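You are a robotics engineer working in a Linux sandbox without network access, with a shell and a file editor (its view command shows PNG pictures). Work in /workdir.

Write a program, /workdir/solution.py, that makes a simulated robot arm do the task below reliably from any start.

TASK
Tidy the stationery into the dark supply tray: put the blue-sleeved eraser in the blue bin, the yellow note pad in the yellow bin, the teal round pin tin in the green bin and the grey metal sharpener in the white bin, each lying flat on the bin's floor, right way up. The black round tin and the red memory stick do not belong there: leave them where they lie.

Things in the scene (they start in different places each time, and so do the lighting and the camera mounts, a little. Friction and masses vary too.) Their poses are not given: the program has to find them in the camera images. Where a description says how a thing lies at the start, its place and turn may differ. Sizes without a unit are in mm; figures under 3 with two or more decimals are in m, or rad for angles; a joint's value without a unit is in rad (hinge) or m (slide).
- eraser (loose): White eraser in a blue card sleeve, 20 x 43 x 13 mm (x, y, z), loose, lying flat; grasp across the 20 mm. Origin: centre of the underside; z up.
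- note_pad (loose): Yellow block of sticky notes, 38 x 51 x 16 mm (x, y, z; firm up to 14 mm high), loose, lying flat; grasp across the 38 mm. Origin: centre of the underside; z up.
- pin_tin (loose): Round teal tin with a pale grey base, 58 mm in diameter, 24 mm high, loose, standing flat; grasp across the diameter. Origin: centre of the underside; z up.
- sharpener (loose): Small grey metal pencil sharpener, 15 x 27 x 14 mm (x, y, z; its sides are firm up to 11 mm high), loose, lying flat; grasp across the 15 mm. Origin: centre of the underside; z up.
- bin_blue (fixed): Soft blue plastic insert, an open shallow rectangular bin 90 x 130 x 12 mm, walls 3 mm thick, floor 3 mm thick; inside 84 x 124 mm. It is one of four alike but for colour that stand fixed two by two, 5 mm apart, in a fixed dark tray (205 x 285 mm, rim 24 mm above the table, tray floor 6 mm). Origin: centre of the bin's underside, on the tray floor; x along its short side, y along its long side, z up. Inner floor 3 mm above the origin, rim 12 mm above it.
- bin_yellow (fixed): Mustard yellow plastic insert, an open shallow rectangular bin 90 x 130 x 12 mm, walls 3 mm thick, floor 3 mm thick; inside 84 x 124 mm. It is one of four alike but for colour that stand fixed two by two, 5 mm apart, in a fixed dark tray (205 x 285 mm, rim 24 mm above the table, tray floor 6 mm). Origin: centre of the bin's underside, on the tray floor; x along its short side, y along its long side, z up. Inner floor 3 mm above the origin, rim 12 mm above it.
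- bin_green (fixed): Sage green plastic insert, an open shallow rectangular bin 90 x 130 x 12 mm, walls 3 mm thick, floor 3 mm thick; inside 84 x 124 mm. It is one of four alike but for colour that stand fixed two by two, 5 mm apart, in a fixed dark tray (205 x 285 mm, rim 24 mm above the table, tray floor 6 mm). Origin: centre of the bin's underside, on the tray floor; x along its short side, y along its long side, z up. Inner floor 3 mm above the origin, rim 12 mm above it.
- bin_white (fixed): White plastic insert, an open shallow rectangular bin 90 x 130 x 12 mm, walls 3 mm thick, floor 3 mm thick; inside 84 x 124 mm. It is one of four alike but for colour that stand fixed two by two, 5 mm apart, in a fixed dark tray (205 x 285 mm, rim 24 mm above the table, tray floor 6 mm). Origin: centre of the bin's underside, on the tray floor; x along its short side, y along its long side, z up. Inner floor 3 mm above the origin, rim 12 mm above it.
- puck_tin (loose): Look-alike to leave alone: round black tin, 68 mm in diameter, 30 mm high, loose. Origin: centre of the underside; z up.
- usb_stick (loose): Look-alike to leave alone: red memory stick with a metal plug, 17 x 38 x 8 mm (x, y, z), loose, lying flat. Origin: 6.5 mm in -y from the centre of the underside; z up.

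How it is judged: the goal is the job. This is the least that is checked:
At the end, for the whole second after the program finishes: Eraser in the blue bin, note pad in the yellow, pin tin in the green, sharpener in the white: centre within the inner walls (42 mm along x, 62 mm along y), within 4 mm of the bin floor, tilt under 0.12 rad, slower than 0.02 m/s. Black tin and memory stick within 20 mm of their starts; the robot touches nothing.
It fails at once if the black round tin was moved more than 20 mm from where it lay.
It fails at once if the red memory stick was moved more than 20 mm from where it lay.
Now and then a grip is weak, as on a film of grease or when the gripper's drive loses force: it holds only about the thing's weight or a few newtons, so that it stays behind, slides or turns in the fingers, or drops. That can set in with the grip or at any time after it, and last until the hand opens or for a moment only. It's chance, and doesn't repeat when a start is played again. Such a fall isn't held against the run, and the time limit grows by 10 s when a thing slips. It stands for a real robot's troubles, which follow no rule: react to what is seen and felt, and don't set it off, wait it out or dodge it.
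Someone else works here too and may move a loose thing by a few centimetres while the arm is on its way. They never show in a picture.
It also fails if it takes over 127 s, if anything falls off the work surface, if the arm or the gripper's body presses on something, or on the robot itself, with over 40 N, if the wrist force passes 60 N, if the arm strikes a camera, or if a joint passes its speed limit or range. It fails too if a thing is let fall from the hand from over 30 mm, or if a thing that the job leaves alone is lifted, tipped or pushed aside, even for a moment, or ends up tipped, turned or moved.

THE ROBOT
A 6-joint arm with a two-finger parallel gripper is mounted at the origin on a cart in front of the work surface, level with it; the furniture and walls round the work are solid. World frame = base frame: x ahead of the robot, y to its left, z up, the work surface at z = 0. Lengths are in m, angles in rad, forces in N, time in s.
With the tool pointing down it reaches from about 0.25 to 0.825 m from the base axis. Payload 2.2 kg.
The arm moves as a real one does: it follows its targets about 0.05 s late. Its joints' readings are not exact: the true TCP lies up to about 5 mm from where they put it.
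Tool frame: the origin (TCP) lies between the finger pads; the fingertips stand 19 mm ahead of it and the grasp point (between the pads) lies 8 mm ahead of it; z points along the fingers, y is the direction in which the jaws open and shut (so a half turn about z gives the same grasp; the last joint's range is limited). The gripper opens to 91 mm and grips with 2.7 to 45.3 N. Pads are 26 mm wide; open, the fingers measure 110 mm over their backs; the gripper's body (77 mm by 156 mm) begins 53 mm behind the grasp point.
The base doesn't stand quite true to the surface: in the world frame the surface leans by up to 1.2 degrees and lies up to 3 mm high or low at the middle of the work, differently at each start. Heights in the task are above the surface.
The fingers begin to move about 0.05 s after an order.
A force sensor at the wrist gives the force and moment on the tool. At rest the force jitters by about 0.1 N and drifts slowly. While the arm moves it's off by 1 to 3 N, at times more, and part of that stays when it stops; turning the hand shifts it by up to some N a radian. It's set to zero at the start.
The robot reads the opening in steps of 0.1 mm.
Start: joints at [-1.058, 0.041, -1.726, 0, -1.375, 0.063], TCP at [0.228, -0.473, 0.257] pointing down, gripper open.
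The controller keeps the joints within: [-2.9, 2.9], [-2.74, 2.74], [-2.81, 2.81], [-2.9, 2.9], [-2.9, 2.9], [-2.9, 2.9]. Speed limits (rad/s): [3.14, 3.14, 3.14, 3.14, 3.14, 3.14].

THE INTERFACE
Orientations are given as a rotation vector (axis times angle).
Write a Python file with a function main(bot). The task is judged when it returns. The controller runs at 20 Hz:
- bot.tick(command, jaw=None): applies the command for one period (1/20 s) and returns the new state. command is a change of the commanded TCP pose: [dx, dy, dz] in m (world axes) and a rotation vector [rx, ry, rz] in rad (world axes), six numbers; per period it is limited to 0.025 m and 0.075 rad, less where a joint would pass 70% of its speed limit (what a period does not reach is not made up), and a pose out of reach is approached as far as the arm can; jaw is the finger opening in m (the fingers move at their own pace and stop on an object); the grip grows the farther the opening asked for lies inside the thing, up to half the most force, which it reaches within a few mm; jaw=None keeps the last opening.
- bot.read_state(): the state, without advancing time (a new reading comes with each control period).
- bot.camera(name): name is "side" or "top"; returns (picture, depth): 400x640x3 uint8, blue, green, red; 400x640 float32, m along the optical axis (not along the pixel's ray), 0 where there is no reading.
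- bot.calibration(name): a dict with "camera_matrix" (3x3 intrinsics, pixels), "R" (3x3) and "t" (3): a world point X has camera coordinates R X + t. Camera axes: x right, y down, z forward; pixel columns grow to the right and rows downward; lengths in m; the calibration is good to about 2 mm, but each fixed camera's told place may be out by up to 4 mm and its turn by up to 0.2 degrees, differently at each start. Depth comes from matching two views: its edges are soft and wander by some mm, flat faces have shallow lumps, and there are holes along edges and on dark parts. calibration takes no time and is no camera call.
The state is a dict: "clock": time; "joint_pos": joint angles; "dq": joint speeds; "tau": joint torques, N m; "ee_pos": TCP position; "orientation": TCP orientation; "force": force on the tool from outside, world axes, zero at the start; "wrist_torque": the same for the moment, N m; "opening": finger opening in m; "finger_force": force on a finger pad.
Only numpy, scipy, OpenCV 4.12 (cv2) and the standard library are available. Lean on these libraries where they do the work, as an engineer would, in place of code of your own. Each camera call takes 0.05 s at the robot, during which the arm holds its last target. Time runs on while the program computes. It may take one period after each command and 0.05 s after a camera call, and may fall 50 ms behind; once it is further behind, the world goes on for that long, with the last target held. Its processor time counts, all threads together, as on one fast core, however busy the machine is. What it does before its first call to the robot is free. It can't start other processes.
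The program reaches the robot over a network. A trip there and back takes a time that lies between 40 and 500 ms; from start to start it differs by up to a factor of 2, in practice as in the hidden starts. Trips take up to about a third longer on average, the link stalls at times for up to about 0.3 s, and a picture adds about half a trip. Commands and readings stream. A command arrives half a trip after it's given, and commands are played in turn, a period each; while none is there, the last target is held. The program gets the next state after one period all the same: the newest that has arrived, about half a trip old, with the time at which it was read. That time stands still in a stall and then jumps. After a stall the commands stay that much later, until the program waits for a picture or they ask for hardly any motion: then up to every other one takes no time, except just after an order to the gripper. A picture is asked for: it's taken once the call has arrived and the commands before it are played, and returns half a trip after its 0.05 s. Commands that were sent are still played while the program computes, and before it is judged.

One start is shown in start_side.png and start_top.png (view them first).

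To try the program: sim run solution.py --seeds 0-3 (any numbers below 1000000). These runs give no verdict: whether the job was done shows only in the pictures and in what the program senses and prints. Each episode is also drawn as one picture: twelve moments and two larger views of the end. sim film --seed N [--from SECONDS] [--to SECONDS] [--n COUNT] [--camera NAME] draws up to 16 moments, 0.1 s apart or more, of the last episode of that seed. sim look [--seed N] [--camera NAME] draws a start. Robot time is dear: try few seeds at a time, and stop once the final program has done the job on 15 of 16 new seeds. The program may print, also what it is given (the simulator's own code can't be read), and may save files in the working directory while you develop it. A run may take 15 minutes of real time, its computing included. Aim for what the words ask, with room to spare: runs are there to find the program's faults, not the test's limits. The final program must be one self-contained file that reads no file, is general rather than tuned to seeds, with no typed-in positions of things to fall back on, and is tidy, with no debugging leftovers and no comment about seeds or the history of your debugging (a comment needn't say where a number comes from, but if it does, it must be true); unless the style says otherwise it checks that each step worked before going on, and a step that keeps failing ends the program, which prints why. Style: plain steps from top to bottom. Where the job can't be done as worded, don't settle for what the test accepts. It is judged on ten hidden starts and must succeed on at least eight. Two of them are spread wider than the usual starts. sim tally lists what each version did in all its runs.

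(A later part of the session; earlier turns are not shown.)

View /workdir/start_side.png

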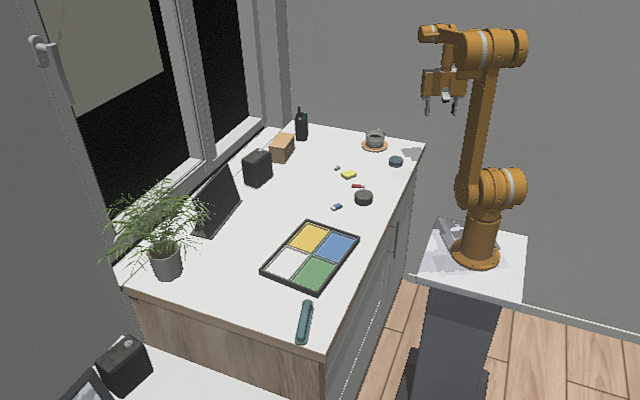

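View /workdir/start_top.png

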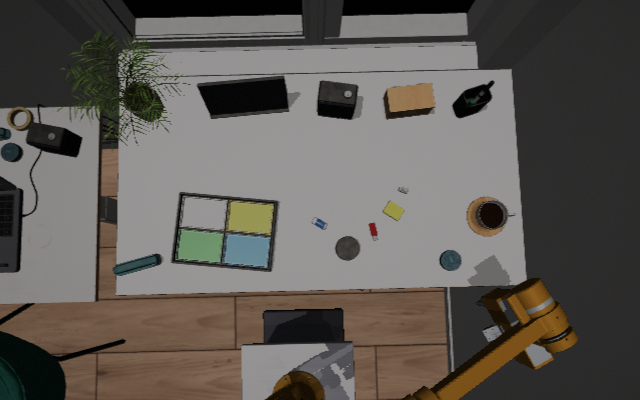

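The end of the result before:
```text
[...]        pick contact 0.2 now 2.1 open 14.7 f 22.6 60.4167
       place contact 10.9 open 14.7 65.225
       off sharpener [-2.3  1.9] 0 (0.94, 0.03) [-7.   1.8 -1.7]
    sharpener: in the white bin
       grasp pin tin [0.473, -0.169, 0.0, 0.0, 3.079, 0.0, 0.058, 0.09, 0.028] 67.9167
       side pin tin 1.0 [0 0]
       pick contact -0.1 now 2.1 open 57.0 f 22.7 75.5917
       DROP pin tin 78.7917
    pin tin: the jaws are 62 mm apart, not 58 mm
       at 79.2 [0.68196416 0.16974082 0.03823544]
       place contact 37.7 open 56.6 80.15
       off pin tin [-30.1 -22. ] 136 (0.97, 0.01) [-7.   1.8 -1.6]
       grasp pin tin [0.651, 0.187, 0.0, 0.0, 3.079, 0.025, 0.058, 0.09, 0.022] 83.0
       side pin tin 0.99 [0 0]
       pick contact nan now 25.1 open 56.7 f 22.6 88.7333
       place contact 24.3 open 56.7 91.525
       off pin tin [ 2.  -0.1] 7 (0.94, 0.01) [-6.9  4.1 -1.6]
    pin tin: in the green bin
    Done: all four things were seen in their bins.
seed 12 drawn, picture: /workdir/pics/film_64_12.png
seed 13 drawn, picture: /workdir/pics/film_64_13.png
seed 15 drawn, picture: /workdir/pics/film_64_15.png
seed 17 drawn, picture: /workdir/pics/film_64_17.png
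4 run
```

```bash
cd /workdir; cat > rp2.py <<'E'
import sys,numpy as np,cv2,solution as S,off,side
R=[]
for a in sys.argv[1:]:
    f,n=a.split(':');n=n.replace('_',' ');r=side.load(f);b=side.B(r);sc=S.Scene(b,S.measure_table(b));C=[]
    while b.i<len(r['pics']):
        if r['pics'][b.i][0]!='top':b.i+=1;continue
        sc.look();t=sc.things[n];im=off.draw(sc);u,v=(off.proj(sc,t.xy[None],.015)[0]*6).astype(int)
        c=r['cal']['side'];q=c['camera_matrix']@(c['R']@(sc.table.origin+sc.table.tilt.apply([*t.xy,.012]))+c['t'])
        C.append(np.vstack([im[v-100:v+100,u-100:u+100],cv2.resize(cv2.getRectSubPix(sc.side_picture,(25,21),tuple(np.round(q[:2]/q[2]))),None,fx=8,fy=8,interpolation=0)]))
    C=C[-9:];R.append(np.hstack(C+[C[0]*0]*(9-len(C))))
cv2.imwrite('b.png',np.vstack(R))
E
python3 rp2.py 0.07123:sharpener 0.05707:sharpener 0.06210:eraser 0.02024:pin_tin 0.02315:eraser >/dev/null
```

View /workdir/b.png

```bash
cd /workdir; sed -n '160,700p' solution.py
```

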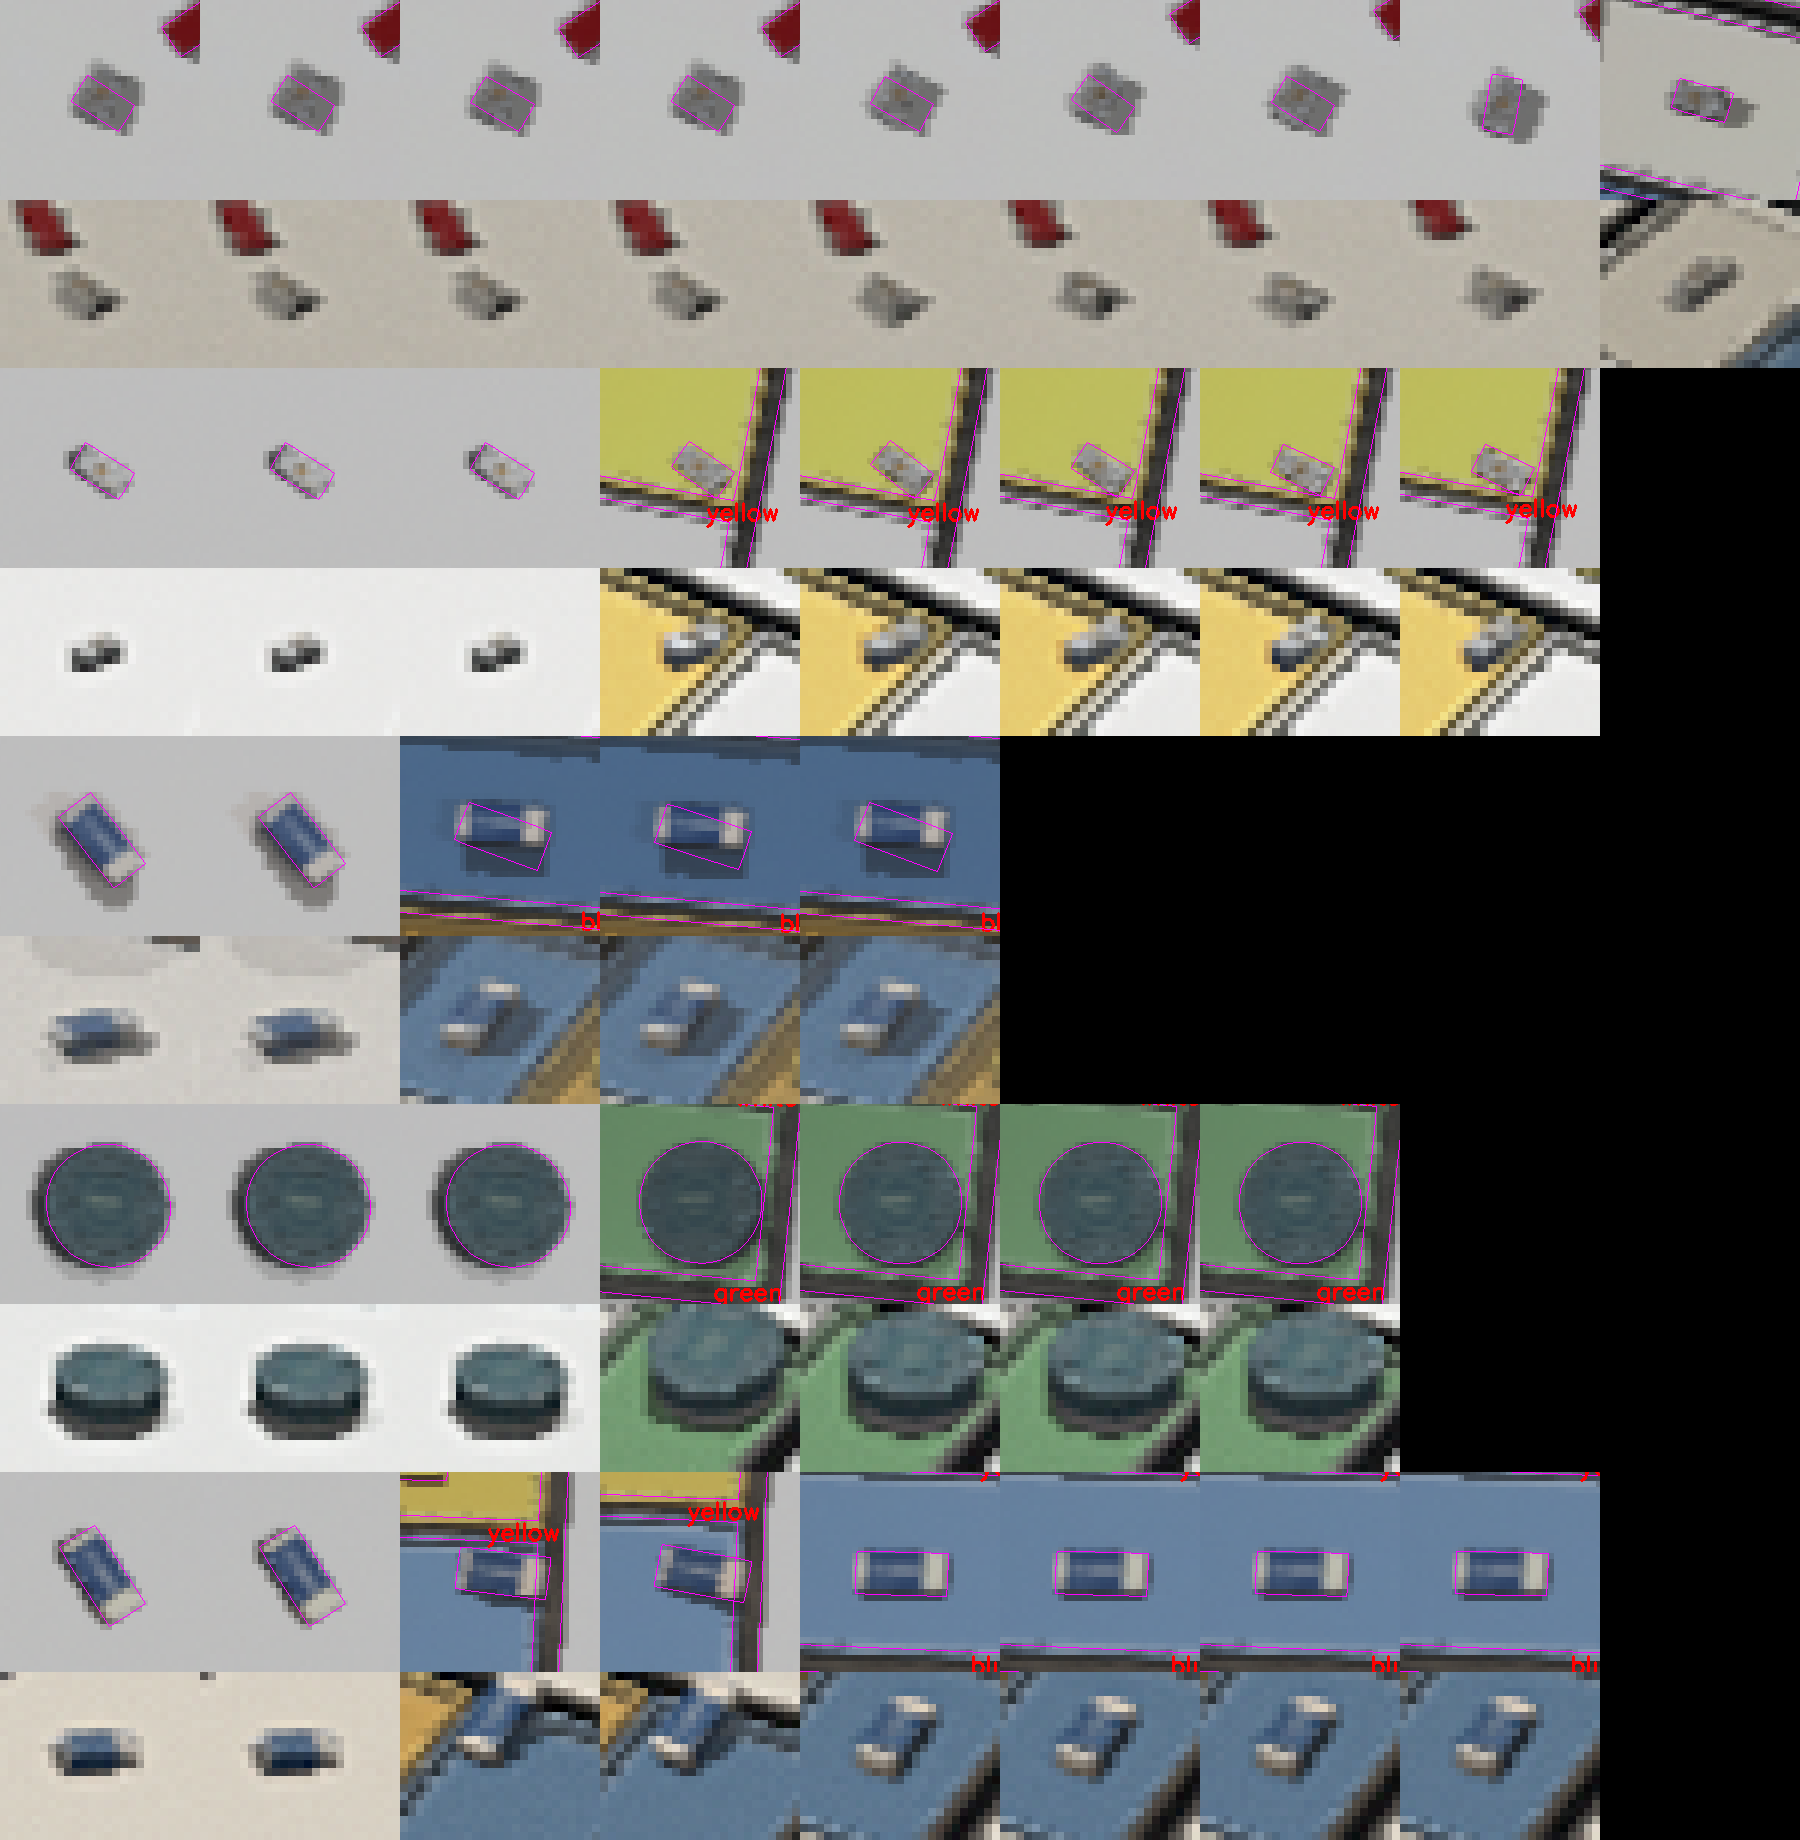

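```text
def has_colour_of(name, colour):
    """Mask of the pixels coloured like a thing; colour is blue, green, red with the table at 1."""
    hue, saturation, value = cv2.split(cv2.cvtColor(colour.astype(np.float32), cv2.COLOR_BGR2HSV))
    if name == "eraser":
        return (hue > 205) & (hue < 250) & (saturation > 0.2)
    if name == "note pad":
        return (hue > 40) & (hue < 80) & (saturation > 0.22)
    if name == "pin tin":
        return (hue > 155) & (hue < 210) & (saturation > 0.1)
    if name == "memory stick":
        return ((hue < 15) | (hue > 335)) & (saturation > 0.22) & (value > 0.15)
    return (value < 0.85) & (saturation < 0.35)


class Scene:
    """What the cameras tell about the tray and the loose things. Made while the tray is empty."""

    def __init__(self, bot, table):
        self.bot, self.table = bot, table
        centre, rays = pixel_rays(bot.calibration("top"))
        self.eye = table.tilt.inv().apply(centre - table.origin)
        self.rays = rays @ table.tilt.as_matrix()
        self.lean = self.rays[..., :2] / self.rays[..., 2:]
        self.ground = self.eye[:2] - self.eye[2] * self.lean
        self.reachable = within_reach(self.ground)
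        x, y = np.moveaxis(self.ground.astype(np.float32), -1, 0)
        self.light_terms = np.dstack([x**i * y**j for i in range(4) for j in range(4 - i)])

        colour, height = self.view(4)
        self.tray, self.bins = self.find_tray(colour, height)
        self.on_tray = self.tray.distance(self.ground) < 0.012
        self.empty_colour = np.where(self.on_tray[..., None], colour, 1)
        self.empty_height = np.where(self.on_tray, height, 0)

        bulky = self.find_scenery(colour, height)
        tall = bulky & (height > 0.03) & (height < 0.3)
        self.scenery = (self.ground[tall] + self.lean[tall] * height[tall, None])[::3]
        self.surface = morph((height > -0.015) & ~bulky, cv2.MORPH_ERODE, 5) & self.reachable
        self.front_edge = np.percentile(self.ground[self.surface & (np.abs(height) < 0.005)][:, 0], 1)
        self.things = {}
        self.side_picture = None

    def view(self, count):
        """Per pixel of the top camera: colour relative to the table's, and height above the table."""
        picture, depth = take_top(self.bot, count)
        height = cv2.GaussianBlur(self.eye[2] + self.rays[..., 2] * depth * self.table.depth_scale, (0, 0), 1)
        bare = tuple(index[::11] for index in np.nonzero(self.reachable & (np.abs(height) < 0.005)))
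        light = robust_fit(self.light_terms[bare].astype(float), picture[bare], (30, 12, 6, 4))
        return picture / np.maximum(self.light_terms @ light.astype(np.float32), 20), height

    def fit(self, mask, xy, size, base=0.0):
        """The solid near xy whose silhouette best fits a mask of likelihoods, and how well that fills it."""
        near = np.abs(self.ground - xy).max(axis=-1) < 0.6 * size[0] + 0.014
        levels = np.array([self.ground[near] + self.lean[near] * (base + share * size[2])
                           for share in (0, 0.5, 1)])
        wanted = mask[near]

        def silhouette(pose):
            return expit(-Solid(pose[:2], pose[2], size).distance(levels).min(axis=0) / 0.001)

        starts = [np.r_[xy, yaw] for yaw in np.linspace(0, np.pi, 12, endpoint=False)]
        start = min(starts, key=lambda pose: np.sum((silhouette(pose) - wanted) ** 2))
        pose = least_squares(lambda pose: silhouette(pose) - wanted, start,
                             x_scale=(0.001, 0.001, 0.05), ftol=1e-4, max_nfev=25).x
        return Solid(pose[:2], pose[2], size, base), np.average(wanted, weights=silhouette(pose) + 1e-9)

    def find_tray(self, colour, height):
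        """The tray and the inside of each bin: roughly by height, then exactly by the bins' colours."""
        labels, _ = ndimage.label(morph(morph((height > 0.005) & (height < 0.04), cv2.MORPH_CLOSE, 3), cv2.MORPH_OPEN, 9))
        vivid = (colour.min(axis=2) < 0.85 * colour.max(axis=2)) & self.reachable
        slab = labels == np.bincount(labels[vivid & (labels > 0)], minlength=1).argmax()
        tray, filled = self.fit(slab, np.median(self.ground[slab], axis=0), TRAY_SIZE)
        if labels[slab][0] == 0 or filled < 0.75:
            raise StepFailed("the tray is not in view")

        offsets = BIN_PITCH * list(product((-0.5, 0.5), repeat=2))
        spots = self.ground + self.lean * (BIN_FLOOR + BIN_RIM) / 2
        depths = [-Solid(tray.xy + offset @ axes(tray.yaw), tray.yaw, BIN_INSIDE).distance(spots) for offset in offsets]
        tint = colour / (colour.max(axis=2, keepdims=True) + 0.01)
        seen = np.array([np.median(tint[depth > 0.015], axis=0) for depth in depths])
        cells = dict(zip(BIN_TINT, linear_sum_assignment(cdist(list(BIN_TINT.values()), seen))[1]))

        coloured = [cell for name, cell in cells.items() if name != "white"]
        centres = []
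        for cell in coloured:
            alike = np.linalg.norm(tint - seen[cell], axis=2) < 0.5 * np.linalg.norm(1 - seen[cell])
            patch = morph(alike & (depths[cell] > -0.012), cv2.MORPH_OPEN, 3)
            centres.append(spots[patch].mean(axis=0))
        model, centres = offsets[coloured], np.array(centres)
        turn = orthogonal_procrustes(model - model.mean(axis=0), centres - centres.mean(axis=0))[0]
        print("   tray", round(filled, 2), ((centres.mean(axis=0) - model.mean(axis=0) @ turn - tray.xy) * 1e3).round(1), round(np.degrees(np.sin(np.arctan2(turn[0, 1], turn[0, 0]) - tray.yaw)), 1))  #DBG
        tray = Solid(centres.mean(axis=0) - model.mean(axis=0) @ turn, np.arctan2(turn[0, 1], turn[0, 0]), TRAY_SIZE)
        return tray, {name: Solid(tray.xy + offsets[cell] @ turn, tray.yaw, BIN_INSIDE, BIN_FLOOR)
                      for name, cell in cells.items()}

    def find_scenery(self, colour, height):
        """Mask of whatever is longer or taller than the black tin: it is avoided, and never searched."""
        bulky = height > 0.042
        labels, _ = ndimage.label((height > 0.026) & ~self.on_tray)
        for label, box in enumerate(ndimage.find_objects(labels), 1):
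            if np.ptp(self.ground[box], axis=(0, 1)).max() > 0.1 or bulky[box].any():
                bulky[box] |= labels[box] == label
        skirt = ((height > 0.01) | (colour.min(axis=2) < 0.75 * colour.max(axis=2))) & ~self.on_tray
        return ndimage.binary_dilation(bulky, iterations=14, mask=skirt)

    def locate(self, name, evidence, outline, least):
        """Fit a thing to the outline mask where the evidence for it is densest, if that is dense enough."""
        size = SIZE[name]
        kernel = disc(int(size[1] / 0.003) | 1).astype(np.float32)
        density = cv2.filter2D(evidence.astype(np.float32), -1, kernel / kernel.sum())
        peak = np.unravel_index(cv2.GaussianBlur(density, (0, 0), 1.5).argmax(), density.shape)
        if density[peak] < least:
            return None
        base = BIN_FLOOR if self.tray.distance(self.ground[peak]) < -TRAY_RIM_WIDTH / 2 else 0.0
        thing, _ = self.fit(outline, self.ground[peak] + self.lean[peak] * (base + size[2]), size, base)
        self.dbg[name] = (round(float(density[peak]), 2), round(float(density[np.linalg.norm(self.ground - self.ground[peak], axis=2) > size[0]].max()), 2))  #DBG
        return thing

    def look(self):
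        """Find the loose things: five by colour and height, the sharpener as the small blob left over."""
        colour, height = self.view(3)
        self.side_picture = self.bot.camera("side")[0]
        self.dbg = {}  #DBG
        rise = height - self.empty_height
        change = np.log((colour + 0.05) / (self.empty_colour + 0.05)).astype(np.float32)
        tinted = np.ptp(change, axis=2) > 0.12  # a shadow darkens the three channels alike
        grey = change.mean(axis=2)
        detail = cv2.morphologyEx(np.minimum(grey, 0), cv2.MORPH_BLACKHAT, disc(17)) + np.maximum(grey, 0)
        specks = morph(detail > 0.05, cv2.MORPH_CLOSE, 5)

        free = self.surface & (height < 0.06)
        self.things = {}
        for name in ("pin tin", "note pad", "black tin", "memory stick", "eraser"):
            coloured = has_colour_of(name, colour) & free
            raised = np.clip(rise / SIZE[name][2], 0, 1)
            marked = raised > 0.5 if name == "black tin" else tinted
            sure = coloured & (marked | (raised > 0.6))
            if name in ("eraser", "memory stick"):  # their pale ends show only as specks
                outline = np.maximum(morph(sure, cv2.MORPH_CLOSE, 3), 0.7 * (specks & free))
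            else:
                outline = np.maximum(sure, 0.45 * (grey < -0.1))
            thing = self.locate(name, coloured * (0.4 * marked + 0.6 * raised), outline, LEAST_EVIDENCE[name])
            if thing:
                self.things[name] = thing
                free &= ~self.covered_by(thing, 0.005)

        free &= ~morph(morph(has_colour_of("memory stick", colour), cv2.MORPH_OPEN, 3), cv2.MORPH_DILATE, 13)
        free &= ~morph(rise > 0.021, cv2.MORPH_DILATE, 9)
        level = free & ~morph(specks, cv2.MORPH_DILATE, 3) & (np.abs(rise) < 0.007)
        lumps = cv2.GaussianBlur(rise * level, (0, 0), 4) / (cv2.GaussianBlur(level * 1.0, (0, 0), 4) + 0.01)
        pale = colour.min(axis=2) > 0.7 * colour.max(axis=2)
        rough = cv2.morphologyEx(grey, cv2.MORPH_GRADIENT, disc(3)) > 0.04  # a shadow is even inside
        evidence = (specks & free & rough & morph(pale, cv2.MORPH_CLOSE, 5)) * np.clip((rise - lumps) / 0.008, 0, 1)
        thing = self.locate("sharpener", evidence, (specks & free) * np.where(rough, 1, 0.5), LEAST_EVIDENCE["sharpener"])
        if thing:
            self.things["sharpener"] = thing
        self.dbgim = (colour, specks, free, rise)  #DBG

    def covered_by(self, thing, margin):
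        """Mask of the top camera's pixels that show a thing or lie within a margin of it."""
        mask = np.abs(self.ground - thing.xy).max(axis=-1) < 0.08
        levels = np.array([self.ground[mask] + self.lean[mask] * z for z in (thing.base, thing.base + thing.size[2])])
        mask[mask.copy()] = thing.distance(levels).min(axis=0) < margin
        return mask

    def still_there(self, name):
        """Whether the side camera, which sees under the hand, shows a thing where it was at the last look."""
        thing, calibration = self.things[name], self.bot.calibration("side")
        middle = self.table.origin + self.table.tilt.apply([*thing.xy, thing.base + thing.size[2] / 2])
        image = calibration["camera_matrix"] @ (calibration["R"] @ middle + calibration["t"])
        width = int(thing.size[0] * calibration["camera_matrix"][0, 0] / image[2]) + 6
        slack = 5

        def pattern(picture):
            patch = cv2.getRectSubPix(picture, ((width + 2 * slack) | 1,) * 2, tuple(np.round(image[:2] / image[2])))
            logs = np.log(patch.astype(np.float32) + 8)
            if name == "sharpener":
                return cv2.morphologyEx(logs.mean(axis=2), cv2.MORPH_BLACKHAT, disc(9))
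            return cv2.GaussianBlur(logs[..., 0] - logs[..., 2], (0, 0), 0.7)  # blue to red: shadows hardly alter it

        now = self.bot.camera("side")[0]
        match = cv2.matchTemplate(pattern(now), pattern(self.side_picture)[slack:-slack, slack:-slack],
                                  cv2.TM_CCOEFF_NORMED)
        _, likeness, _, place = cv2.minMaxLoc(match)
        print("   side", name, round(likeness, 2), np.subtract(place, slack))  #DBG
        return likeness > 0.55 and np.abs(np.subtract(place, slack)).max() <= 1

    def in_bin(self, name):
        """Whether a thing was seen wholly inside the walls of its bin."""
        return name in self.things and self.bins[BIN_FOR[name]].distance(self.things[name].points()).max() < 0

    def ground_level(self, points):
        """Height of the table or of the empty tray at the given points."""
        in_tray = -self.tray.distance(points)
        in_a_bin = np.any([inside.distance(points) < 0 for inside in self.bins.values()], axis=0)
        return np.select([in_a_bin, in_tray > TRAY_RIM_WIDTH, in_tray > 0], [BIN_FLOOR, BIN_RIM, TRAY_SIZE[2]], 0.0)

    def obstacles(self, name, level):
        """Points near a thing that fingertips at the given height have to keep off."""
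        centre = self.things[name].xy
        grid = centre + np.mgrid[-0.07:0.07:0.002, -0.07:0.07:0.002].reshape(2, -1).T
        others = [thing.points() for other, thing in self.things.items() if other != name]
        points = np.vstack([grid[self.ground_level(grid) > level], self.scenery, *others])
        return points[np.linalg.norm(points - centre, axis=1) < 0.1]


# ---------------------------------------------------------------- planning

@dataclass
class Grasp:
    xy: np.ndarray
    yaw: float
    level: float  # height of the fingertips: the thing's base, or just over a wall beside it
    width: float
    opening: float
    merit: float


def plan_grasp(scene, name):
    """The grasp that leaves the most room for error on both sides of each finger."""
    thing = scene.things[name]
    length, width, height = thing.size
    scenery = scene.scenery[np.linalg.norm(scene.scenery - thing.xy, axis=1) < 0.14]

    # Each way to hold it: yaw, width held, shift along the pads, penalty.
    if thing.is_round:  # carried without turning, the aiming errors of pick and place cancel
        ways = [(scene.tray.yaw + np.pi / 2 + turn, width, 0, 0.002 * abs(turn))
                for turn in np.radians(range(-90, 90, 10))]
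    else:
        ways = [(thing.yaw + turn, span, shift, penalty + 0.5 * abs(shift))
                for turn, span, penalty in ((0, width, 0), (np.pi / 2, length, 0.007))
                for shift in np.linspace(-0.012, 0.012, 7)]

    # Each height to hold it at, with its penalty. A thing that leans on a wall stands higher.
    top = height + (thing.base + np.percentile(scene.ground_level(thing.points()), 93)) / 2
    levels = [(thing.base, 0)] + [(level, 0.018 * max(1 - (top - level) / height, 0.3))
                                  for level in (BIN_RIM + 0.001, TRAY_SIZE[2] + 0.001)
                                  if top - level > 0.0025 and scene.tray.distance(thing.xy) < length / 2]

    grasps = []
    for level, shallowness in levels:
        obstacles = scene.obstacles(name, level)
        for (yaw, span, shift, penalty), gap in product(ways, np.linspace(0.004, 0.016, 7)):
            xy, opening = thing.xy + shift * axes(yaw)[0], span + 2 * gap
            room = Solid(xy, yaw, (PAD_WIDTH, opening + 2 * FINGER_THICKNESS, 0)).distance(obstacles).min(initial=0.03)
            body_room = min(Solid(xy, yaw, part).distance(scenery).min(initial=0.02) for part in BODY_PARTS)
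            merit = min(gap, room) + 0.1 * room + min(room, 0) + 0.45 * body_room - penalty - shallowness
            grasps.append(Grasp(xy, yaw, level, span, opening, round(merit, 4)))
    return max(grasps, key=lambda grasp: grasp.merit)


def plan_carry(scene, name, start, goal):
    """A smooth path that passes over no other thing, in case the load drops, and its height."""
    share = np.linspace(0, 1, 60)[:, None]
    along = goal - start
    across = np.array([-along[1], along[0]]) / max(np.linalg.norm(along), 1e-6)
    radius = scene.things[name].size[0] / 2 + FINGER_THICKNESS
    others = {other: thing for other, thing in scene.things.items() if other != name}
    scenery = KDTree(scene.scenery)

    def cost(path):
        steps = np.linalg.norm(np.gradient(path, axis=0), axis=1)
        risk = 100.0 * (~within_reach(path) | (path[:, 0] < scene.front_edge + 0.06))
        risk += 100.0 * (scenery.query(path)[0] < 0.09)
        for other, thing in others.items():
            risk += (5 if other in BIN_FOR else 30) * np.clip(1 - (thing.distance(path) - radius) / 0.04, 0, 2) ** 2
        return steps @ (1 + risk)

    bends = [start + ahead * along + aside * across
             for ahead, aside in product((0.5, 0.0, 0.25, 0.75), np.linspace(-0.36, 0.36, 19))]
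    path = min(((1 - share) ** 2 * start + 2 * share * (1 - share) * bend + share**2 * goal for bend in bends), key=cost)
    crossed = [thing.base + thing.size[2] for thing in others.values() if thing.distance(path).min() < radius + 0.01]
    return path, max(CARRY, max(crossed, default=0) + 0.02)


# ---------------------------------------------------------------- moving

class Hand:
    """Moves the fingertips in the table frame, with the tool square to the table."""

    def __init__(self, bot, table):
        self.bot, self.table = bot, table
        self.state = bot.read_state()
        self.bias = np.zeros(3)  # where the cameras place the fingertips, less where the joints do
        self.height_doubt = 0.008
        self.jaw = MAX_OPENING
        turn = table.tilt.inv() * Rotation.from_rotvec(self.state["orientation"])
        self.yaw = turn.as_euler("xyz")[2]
        self.target = self.position()
        square = table.tilt * Rotation.from_euler("xz", [np.pi, self.yaw])
        correction = (square * Rotation.from_rotvec(self.state["orientation"]).inv()).as_rotvec()
        for _ in range(3):
            self.state = bot.tick(np.r_[0, 0, 0, correction / 3])

    def position(self):
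        tcp = self.table.tilt.inv().apply(self.state["ee_pos"] - self.table.origin)
        return tcp - [0, 0, TIP_AHEAD] + self.bias

    def correct(self, error):
        """Take note that the fingertips are really this far from where they were thought to be."""
        self.bias = self.bias + error
        self.target = self.target + error

    def step(self, target, yaw):
        command = self.table.tilt.apply([target - self.target, [0, 0, yaw - self.yaw]])
        self.state = self.bot.tick(command.ravel())
        self.target, self.yaw = np.array(target), yaw

    def wait(self, periods):
        for _ in range(periods):
            self.step(self.target, self.yaw)

    def nearest_yaw(self, yaw, xy):
        """Of the half turns that give the same grasp, the nearest that the wrist can reach."""
        bearing = np.arctan2(xy[1], xy[0])
        options = yaw % np.pi + np.pi * np.arange(-2, 2)
        options = options[np.abs(options - bearing) < WRIST_RANGE]
        return options[np.abs(options - self.yaw).argmin()]

    def follow(self, path, yaw, speed, holding=None):
        """Go along a path with a gentle start and stop, watching the grip if a width is being held."""
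        path = np.vstack([self.target, path])
        travelled = np.r_[0, np.cumsum(np.linalg.norm(np.diff(path, axis=0), axis=1))]
        first_yaw, length = self.yaw, travelled[-1]
        swing = np.arctan2(path[-1, 1], path[-1, 0]) - np.arctan2(path[0, 1], path[0, 0])
        turn = yaw - first_yaw
        duration = np.pi / 2 * max(length / speed, abs(turn) / 1.4, abs(swing) / 1.6, abs(turn - swing) / 1.8,
                                   np.sqrt(2 * length))
        for share in (1 - np.cos(np.linspace(0, np.pi, int(duration / PERIOD) + 3)[1:])) / 2:
            self.step(np.array([np.interp(share * length, travelled, axis) for axis in path.T]), first_yaw + share * turn)
            if holding:
                self.check_grip(holding)

    def settle(self):
        """Wait until the arm has caught up with its target."""
        for _ in range(30):
            self.wait(1)
            if np.linalg.norm(self.position() - self.target) < 0.004 and np.abs(self.state["dq"]).max() < 0.03:
                return
        self.target = self.position()
        raise StepFailed("the arm did not reach its target")

    def swing_to(self, goal, yaw):
        """Travel round the base to a goal."""
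        ends = np.array([self.target, goal])
        radius, bearing, height = (np.linspace(*pair, 40) for pair in (
            np.hypot(ends[:, 0], ends[:, 1]), np.arctan2(ends[:, 1], ends[:, 0]), ends[:, 2]))
        self.follow(np.c_[radius * np.cos(bearing), radius * np.sin(bearing), height], yaw, 0.47)

    def go_to_height(self, height, speed=0.2, holding=None):
        self.follow([[*self.target[:2], height]], self.yaw, speed, holding)

    def feel_down(self, expected, lowest):
        """Go down until the wrist feels contact and ease off; return that height, or None if there is none."""
        self.wait(2)
        free_force = self.state["force"][2]
        sag = max(self.position()[2] - self.target[2], 0)
        stride = 0.003 * self.target[:2] @ self.target[:2]  # the arm is stiffer near its base
        while self.target[2] > lowest:
            height = self.position()[2]
            if self.state["force"][2] - free_force > TOUCH_FORCE:
                self.ease_off(height)
                return height
            if height - self.target[2] > sag + 6 * stride:  # the readings are late
                pace = 0.05
            else:
                pace = 1 if self.target[2] > expected + self.height_doubt else 0.45
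            self.step(self.target - [0, 0, pace * stride], self.yaw)
        return None

    def ease_off(self, contact):
        """Rise just clear of a contact: fingertips that rest on a surface wedge when the jaws move."""
        for lift in (0.005, 0.005, 0.0015):  # the brief excess frees the joints from static friction
            self.step(np.r_[self.target[:2], contact + lift], self.yaw)

    def touch_down(self, expected):
        """Find by touch a surface that has to be there; return its height."""
        contact = self.feel_down(expected, expected - self.height_doubt - 0.008)
        if contact is None:
            raise StepFailed("felt no surface where one should be")
        return contact

    def order_jaws(self, opening):
        self.jaw = float(np.clip(opening, 0, MAX_OPENING))
        self.state = self.bot.tick(np.zeros(6), self.jaw)

    def set_jaws(self, opening):
        """Order an opening and wait until the fingers have stopped."""
        self.order_jaws(opening)
        self.wait(5)
        for _ in range(20):
            before = self.state
            self.wait(2)
            stopped = self.state["clock"] > before["clock"] and abs(self.state["opening"] - before["opening"]) < 0.0003
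            short = self.state["opening"] - self.jaw
            if stopped and (abs(short) < 0.002 or (short > 0 and self.state["finger_force"] > 0)):
                return

    def check_grip(self, width):
        if abs(self.state["opening"] - width) > 0.003:
            raise StepFailed(f"the jaws are {self.state['opening'] * 1000:.0f} mm apart, not {width * 1000:.0f} mm")


# ---------------------------------------------------------------- the steps

def stand_clear(hand, viewpoint):
    """Take the hand out of the cameras' view of the table."""
    if hand.target[2] < HOVER:
        hand.go_to_height(HOVER, 0.12)
    hand.swing_to(viewpoint, np.clip(hand.yaw, -0.6, 1.6))


def look_for(hand, scene, names):
    """Look at the table, with the arm and its shadow elsewhere if a thing does not show."""
    for viewpoint in VIEWPOINTS:
        stand_clear(hand, viewpoint)
        scene.look()
        missing = [name for name in names if name not in scene.things]
        if not missing:
            return
    raise StepFailed(f"cannot see the {' or the '.join(missing)}")


def reach_over(hand, scene, name):
    """Bring the open hand over a thing, and make sure that it has not been moved meanwhile."""
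    seen_twice = False
    for _ in range(ATTEMPTS):
        grasp, thing = plan_grasp(scene, name), scene.things[name]
        print("   grasp", name, np.round([*grasp.xy, *(grasp.xy - thing.xy), grasp.yaw, grasp.level, grasp.width, grasp.opening, grasp.merit], 3).tolist(), hand.state["clock"])  #DBG
        hand.order_jaws(grasp.opening)
        hover = max(HOVER, thing.base + thing.size[2] + 0.75 * grasp.opening)  # no finger in the side view's way
        hand.swing_to([*grasp.xy, hover], hand.nearest_yaw(grasp.yaw, grasp.xy))
        hand.settle()
        if seen_twice or scene.still_there(name):
            return grasp
        print(f"{name}: may have been moved, looking again")
        look_for(hand, scene, [name])
        seen_twice = np.linalg.norm(scene.things[name].xy - thing.xy) < 0.004
    raise StepFailed("it does not stay in one place")


def pick_up(hand, scene, name, grasp):
    """Feel the way down beside a thing and grip it just above what it stands on."""
    thing = scene.things[name]
    tops = [other.base + other.size[2] for other in [scene.tray, *scene.things.values()]
            if other.distance(grasp.xy) < 0.07]
    hand.go_to_height(max(tops) + hand.height_doubt + 0.003 + (thing.size[2] / 2 if thing.base else 0))
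    hand.settle()
    if grasp.level > thing.base:
        contact = hand.feel_down(grasp.level, grasp.level)
    else:
        contact = hand.touch_down(thing.base)
    if contact is not None:
        if contact > max(thing.base + thing.size[2] - 0.003, grasp.level + 0.003):
            raise StepFailed("the fingers landed on top of something")
        if abs(contact - thing.base) < hand.height_doubt:
            hand.correct([0, 0, thing.base - contact])
            hand.height_doubt = 0.003
    hand.set_jaws(grasp.width - SQUEEZE)
    if hand.state["opening"] > grasp.width + 0.0015:  # caught by its corners: a second bite squares it
        hand.set_jaws(min(hand.state["opening"] + 0.008, grasp.opening))
        hand.set_jaws(grasp.width - SQUEEZE)
    print("   pick contact %.1f now %.1f open %.1f f %.1f" % ((contact or np.nan) * 1e3, hand.position()[2] * 1e3, hand.state["opening"] * 1e3, hand.state["finger_force"]), hand.state["clock"])  #DBG
    hand.check_grip(grasp.width)


def carry_to_bin(hand, scene, name, grasp):
    """Lift the thing in the hand and bring it over the middle of its bin, square to the walls."""
    goal = scene.bins[BIN_FOR[name]]
    yaw = hand.nearest_yaw(goal.yaw + (np.pi / 2 if grasp.width > 0.025 else 0), goal.xy)
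    off_centre = axes(hand.yaw) @ (grasp.xy - scene.things[name].xy)
    path, height = plan_carry(scene, name, grasp.xy, goal.xy + off_centre @ axes(yaw))
    hand.go_to_height(height + grasp.level - scene.things[name].base, 0.08, grasp.width)
    hand.follow(np.c_[path, np.full(len(path), hand.target[2])], yaw, 0.28, grasp.width)
    hand.settle()
    hand.check_grip(grasp.width)


def set_down(hand, scene):
    """Lower the thing in the hand until it is borne, then let go."""
    contact = hand.touch_down(scene.ground_level(hand.target[:2]) + 0.001)
    print("   place contact %.1f open %.1f" % (contact * 1e3, hand.state["opening"] * 1e3), hand.state["clock"])  #DBG
    hand.set_jaws(hand.state["opening"] + 0.014)
    if hand.state["opening"] < hand.jaw - 0.004:
        raise StepFailed("the jaws did not open")


def put_away(hand, scene, name):
    """Move one thing into its bin, starting over from wherever it lies if a step fails."""
    for _ in range(ATTEMPTS):
        try:
            grasp = reach_over(hand, scene, name)
            pick_up(hand, scene, name, grasp)
            carry_to_bin(hand, scene, name, grasp)
            set_down(hand, scene)
            released, jaw_axis = hand.position()[:2], axes(hand.yaw)[1]
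            look_for(hand, scene, [name])
            miss = (scene.things[name].xy - released) @ jaw_axis
            if abs(miss) < 0.015:  # the jaws had centred it, so the miss is the hand's own
                hand.correct([*(0.8 * miss * jaw_axis), 0])
            reason = "it does not lie inside the bin"
        except StepFailed as failure:
            reason = str(failure)
            print(f"{name}: {reason}")
            print("   at", hand.state["clock"], hand.position())  #DBG
            hand.wait(8)
            if hand.state["opening"] > hand.jaw + 0.003:
                set_down(hand, scene)
            look_for(hand, scene, [name])
        goal = scene.bins[BIN_FOR[name]]  #DBG
        print("   off", name, ((scene.things[name].xy - goal.xy) @ axes(goal.yaw).T * 1e3).round(1), round(np.degrees((scene.things[name].yaw - goal.yaw) % np.pi)), scene.dbg[name], (hand.bias * 1e3).round(1))  #DBG
        if scene.in_bin(name):
            print(f"{name}: in the {BIN_FOR[name]} bin")
            return
    raise StepFailed(f"gave up on the {name} after {ATTEMPTS} attempts: {reason}")


def main(bot):
    try:
        # 1. Measure the work surface, then find the tray and the things on the table.
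        table = measure_table(bot)
        hand = Hand(bot, table)
        stand_clear(hand, VIEWPOINTS[0])
        scene = Scene(bot, table)
        look_for(hand, scene, SIZE)

        # 2. Put the things away, each time the one with the most room round it.
        waiting = list(BIN_FOR)
        while waiting:
            if any(name not in scene.things for name in waiting):
                look_for(hand, scene, waiting)
            name = max(waiting, key=lambda name: plan_grasp(scene, name).merit)
            put_away(hand, scene, name)
            waiting.remove(name)

        # 3. Put back anything that has been disturbed since.
        for name in BIN_FOR:
            if not scene.in_bin(name):
                look_for(hand, scene, [name])
            if not scene.in_bin(name):
                put_away(hand, scene, name)
```

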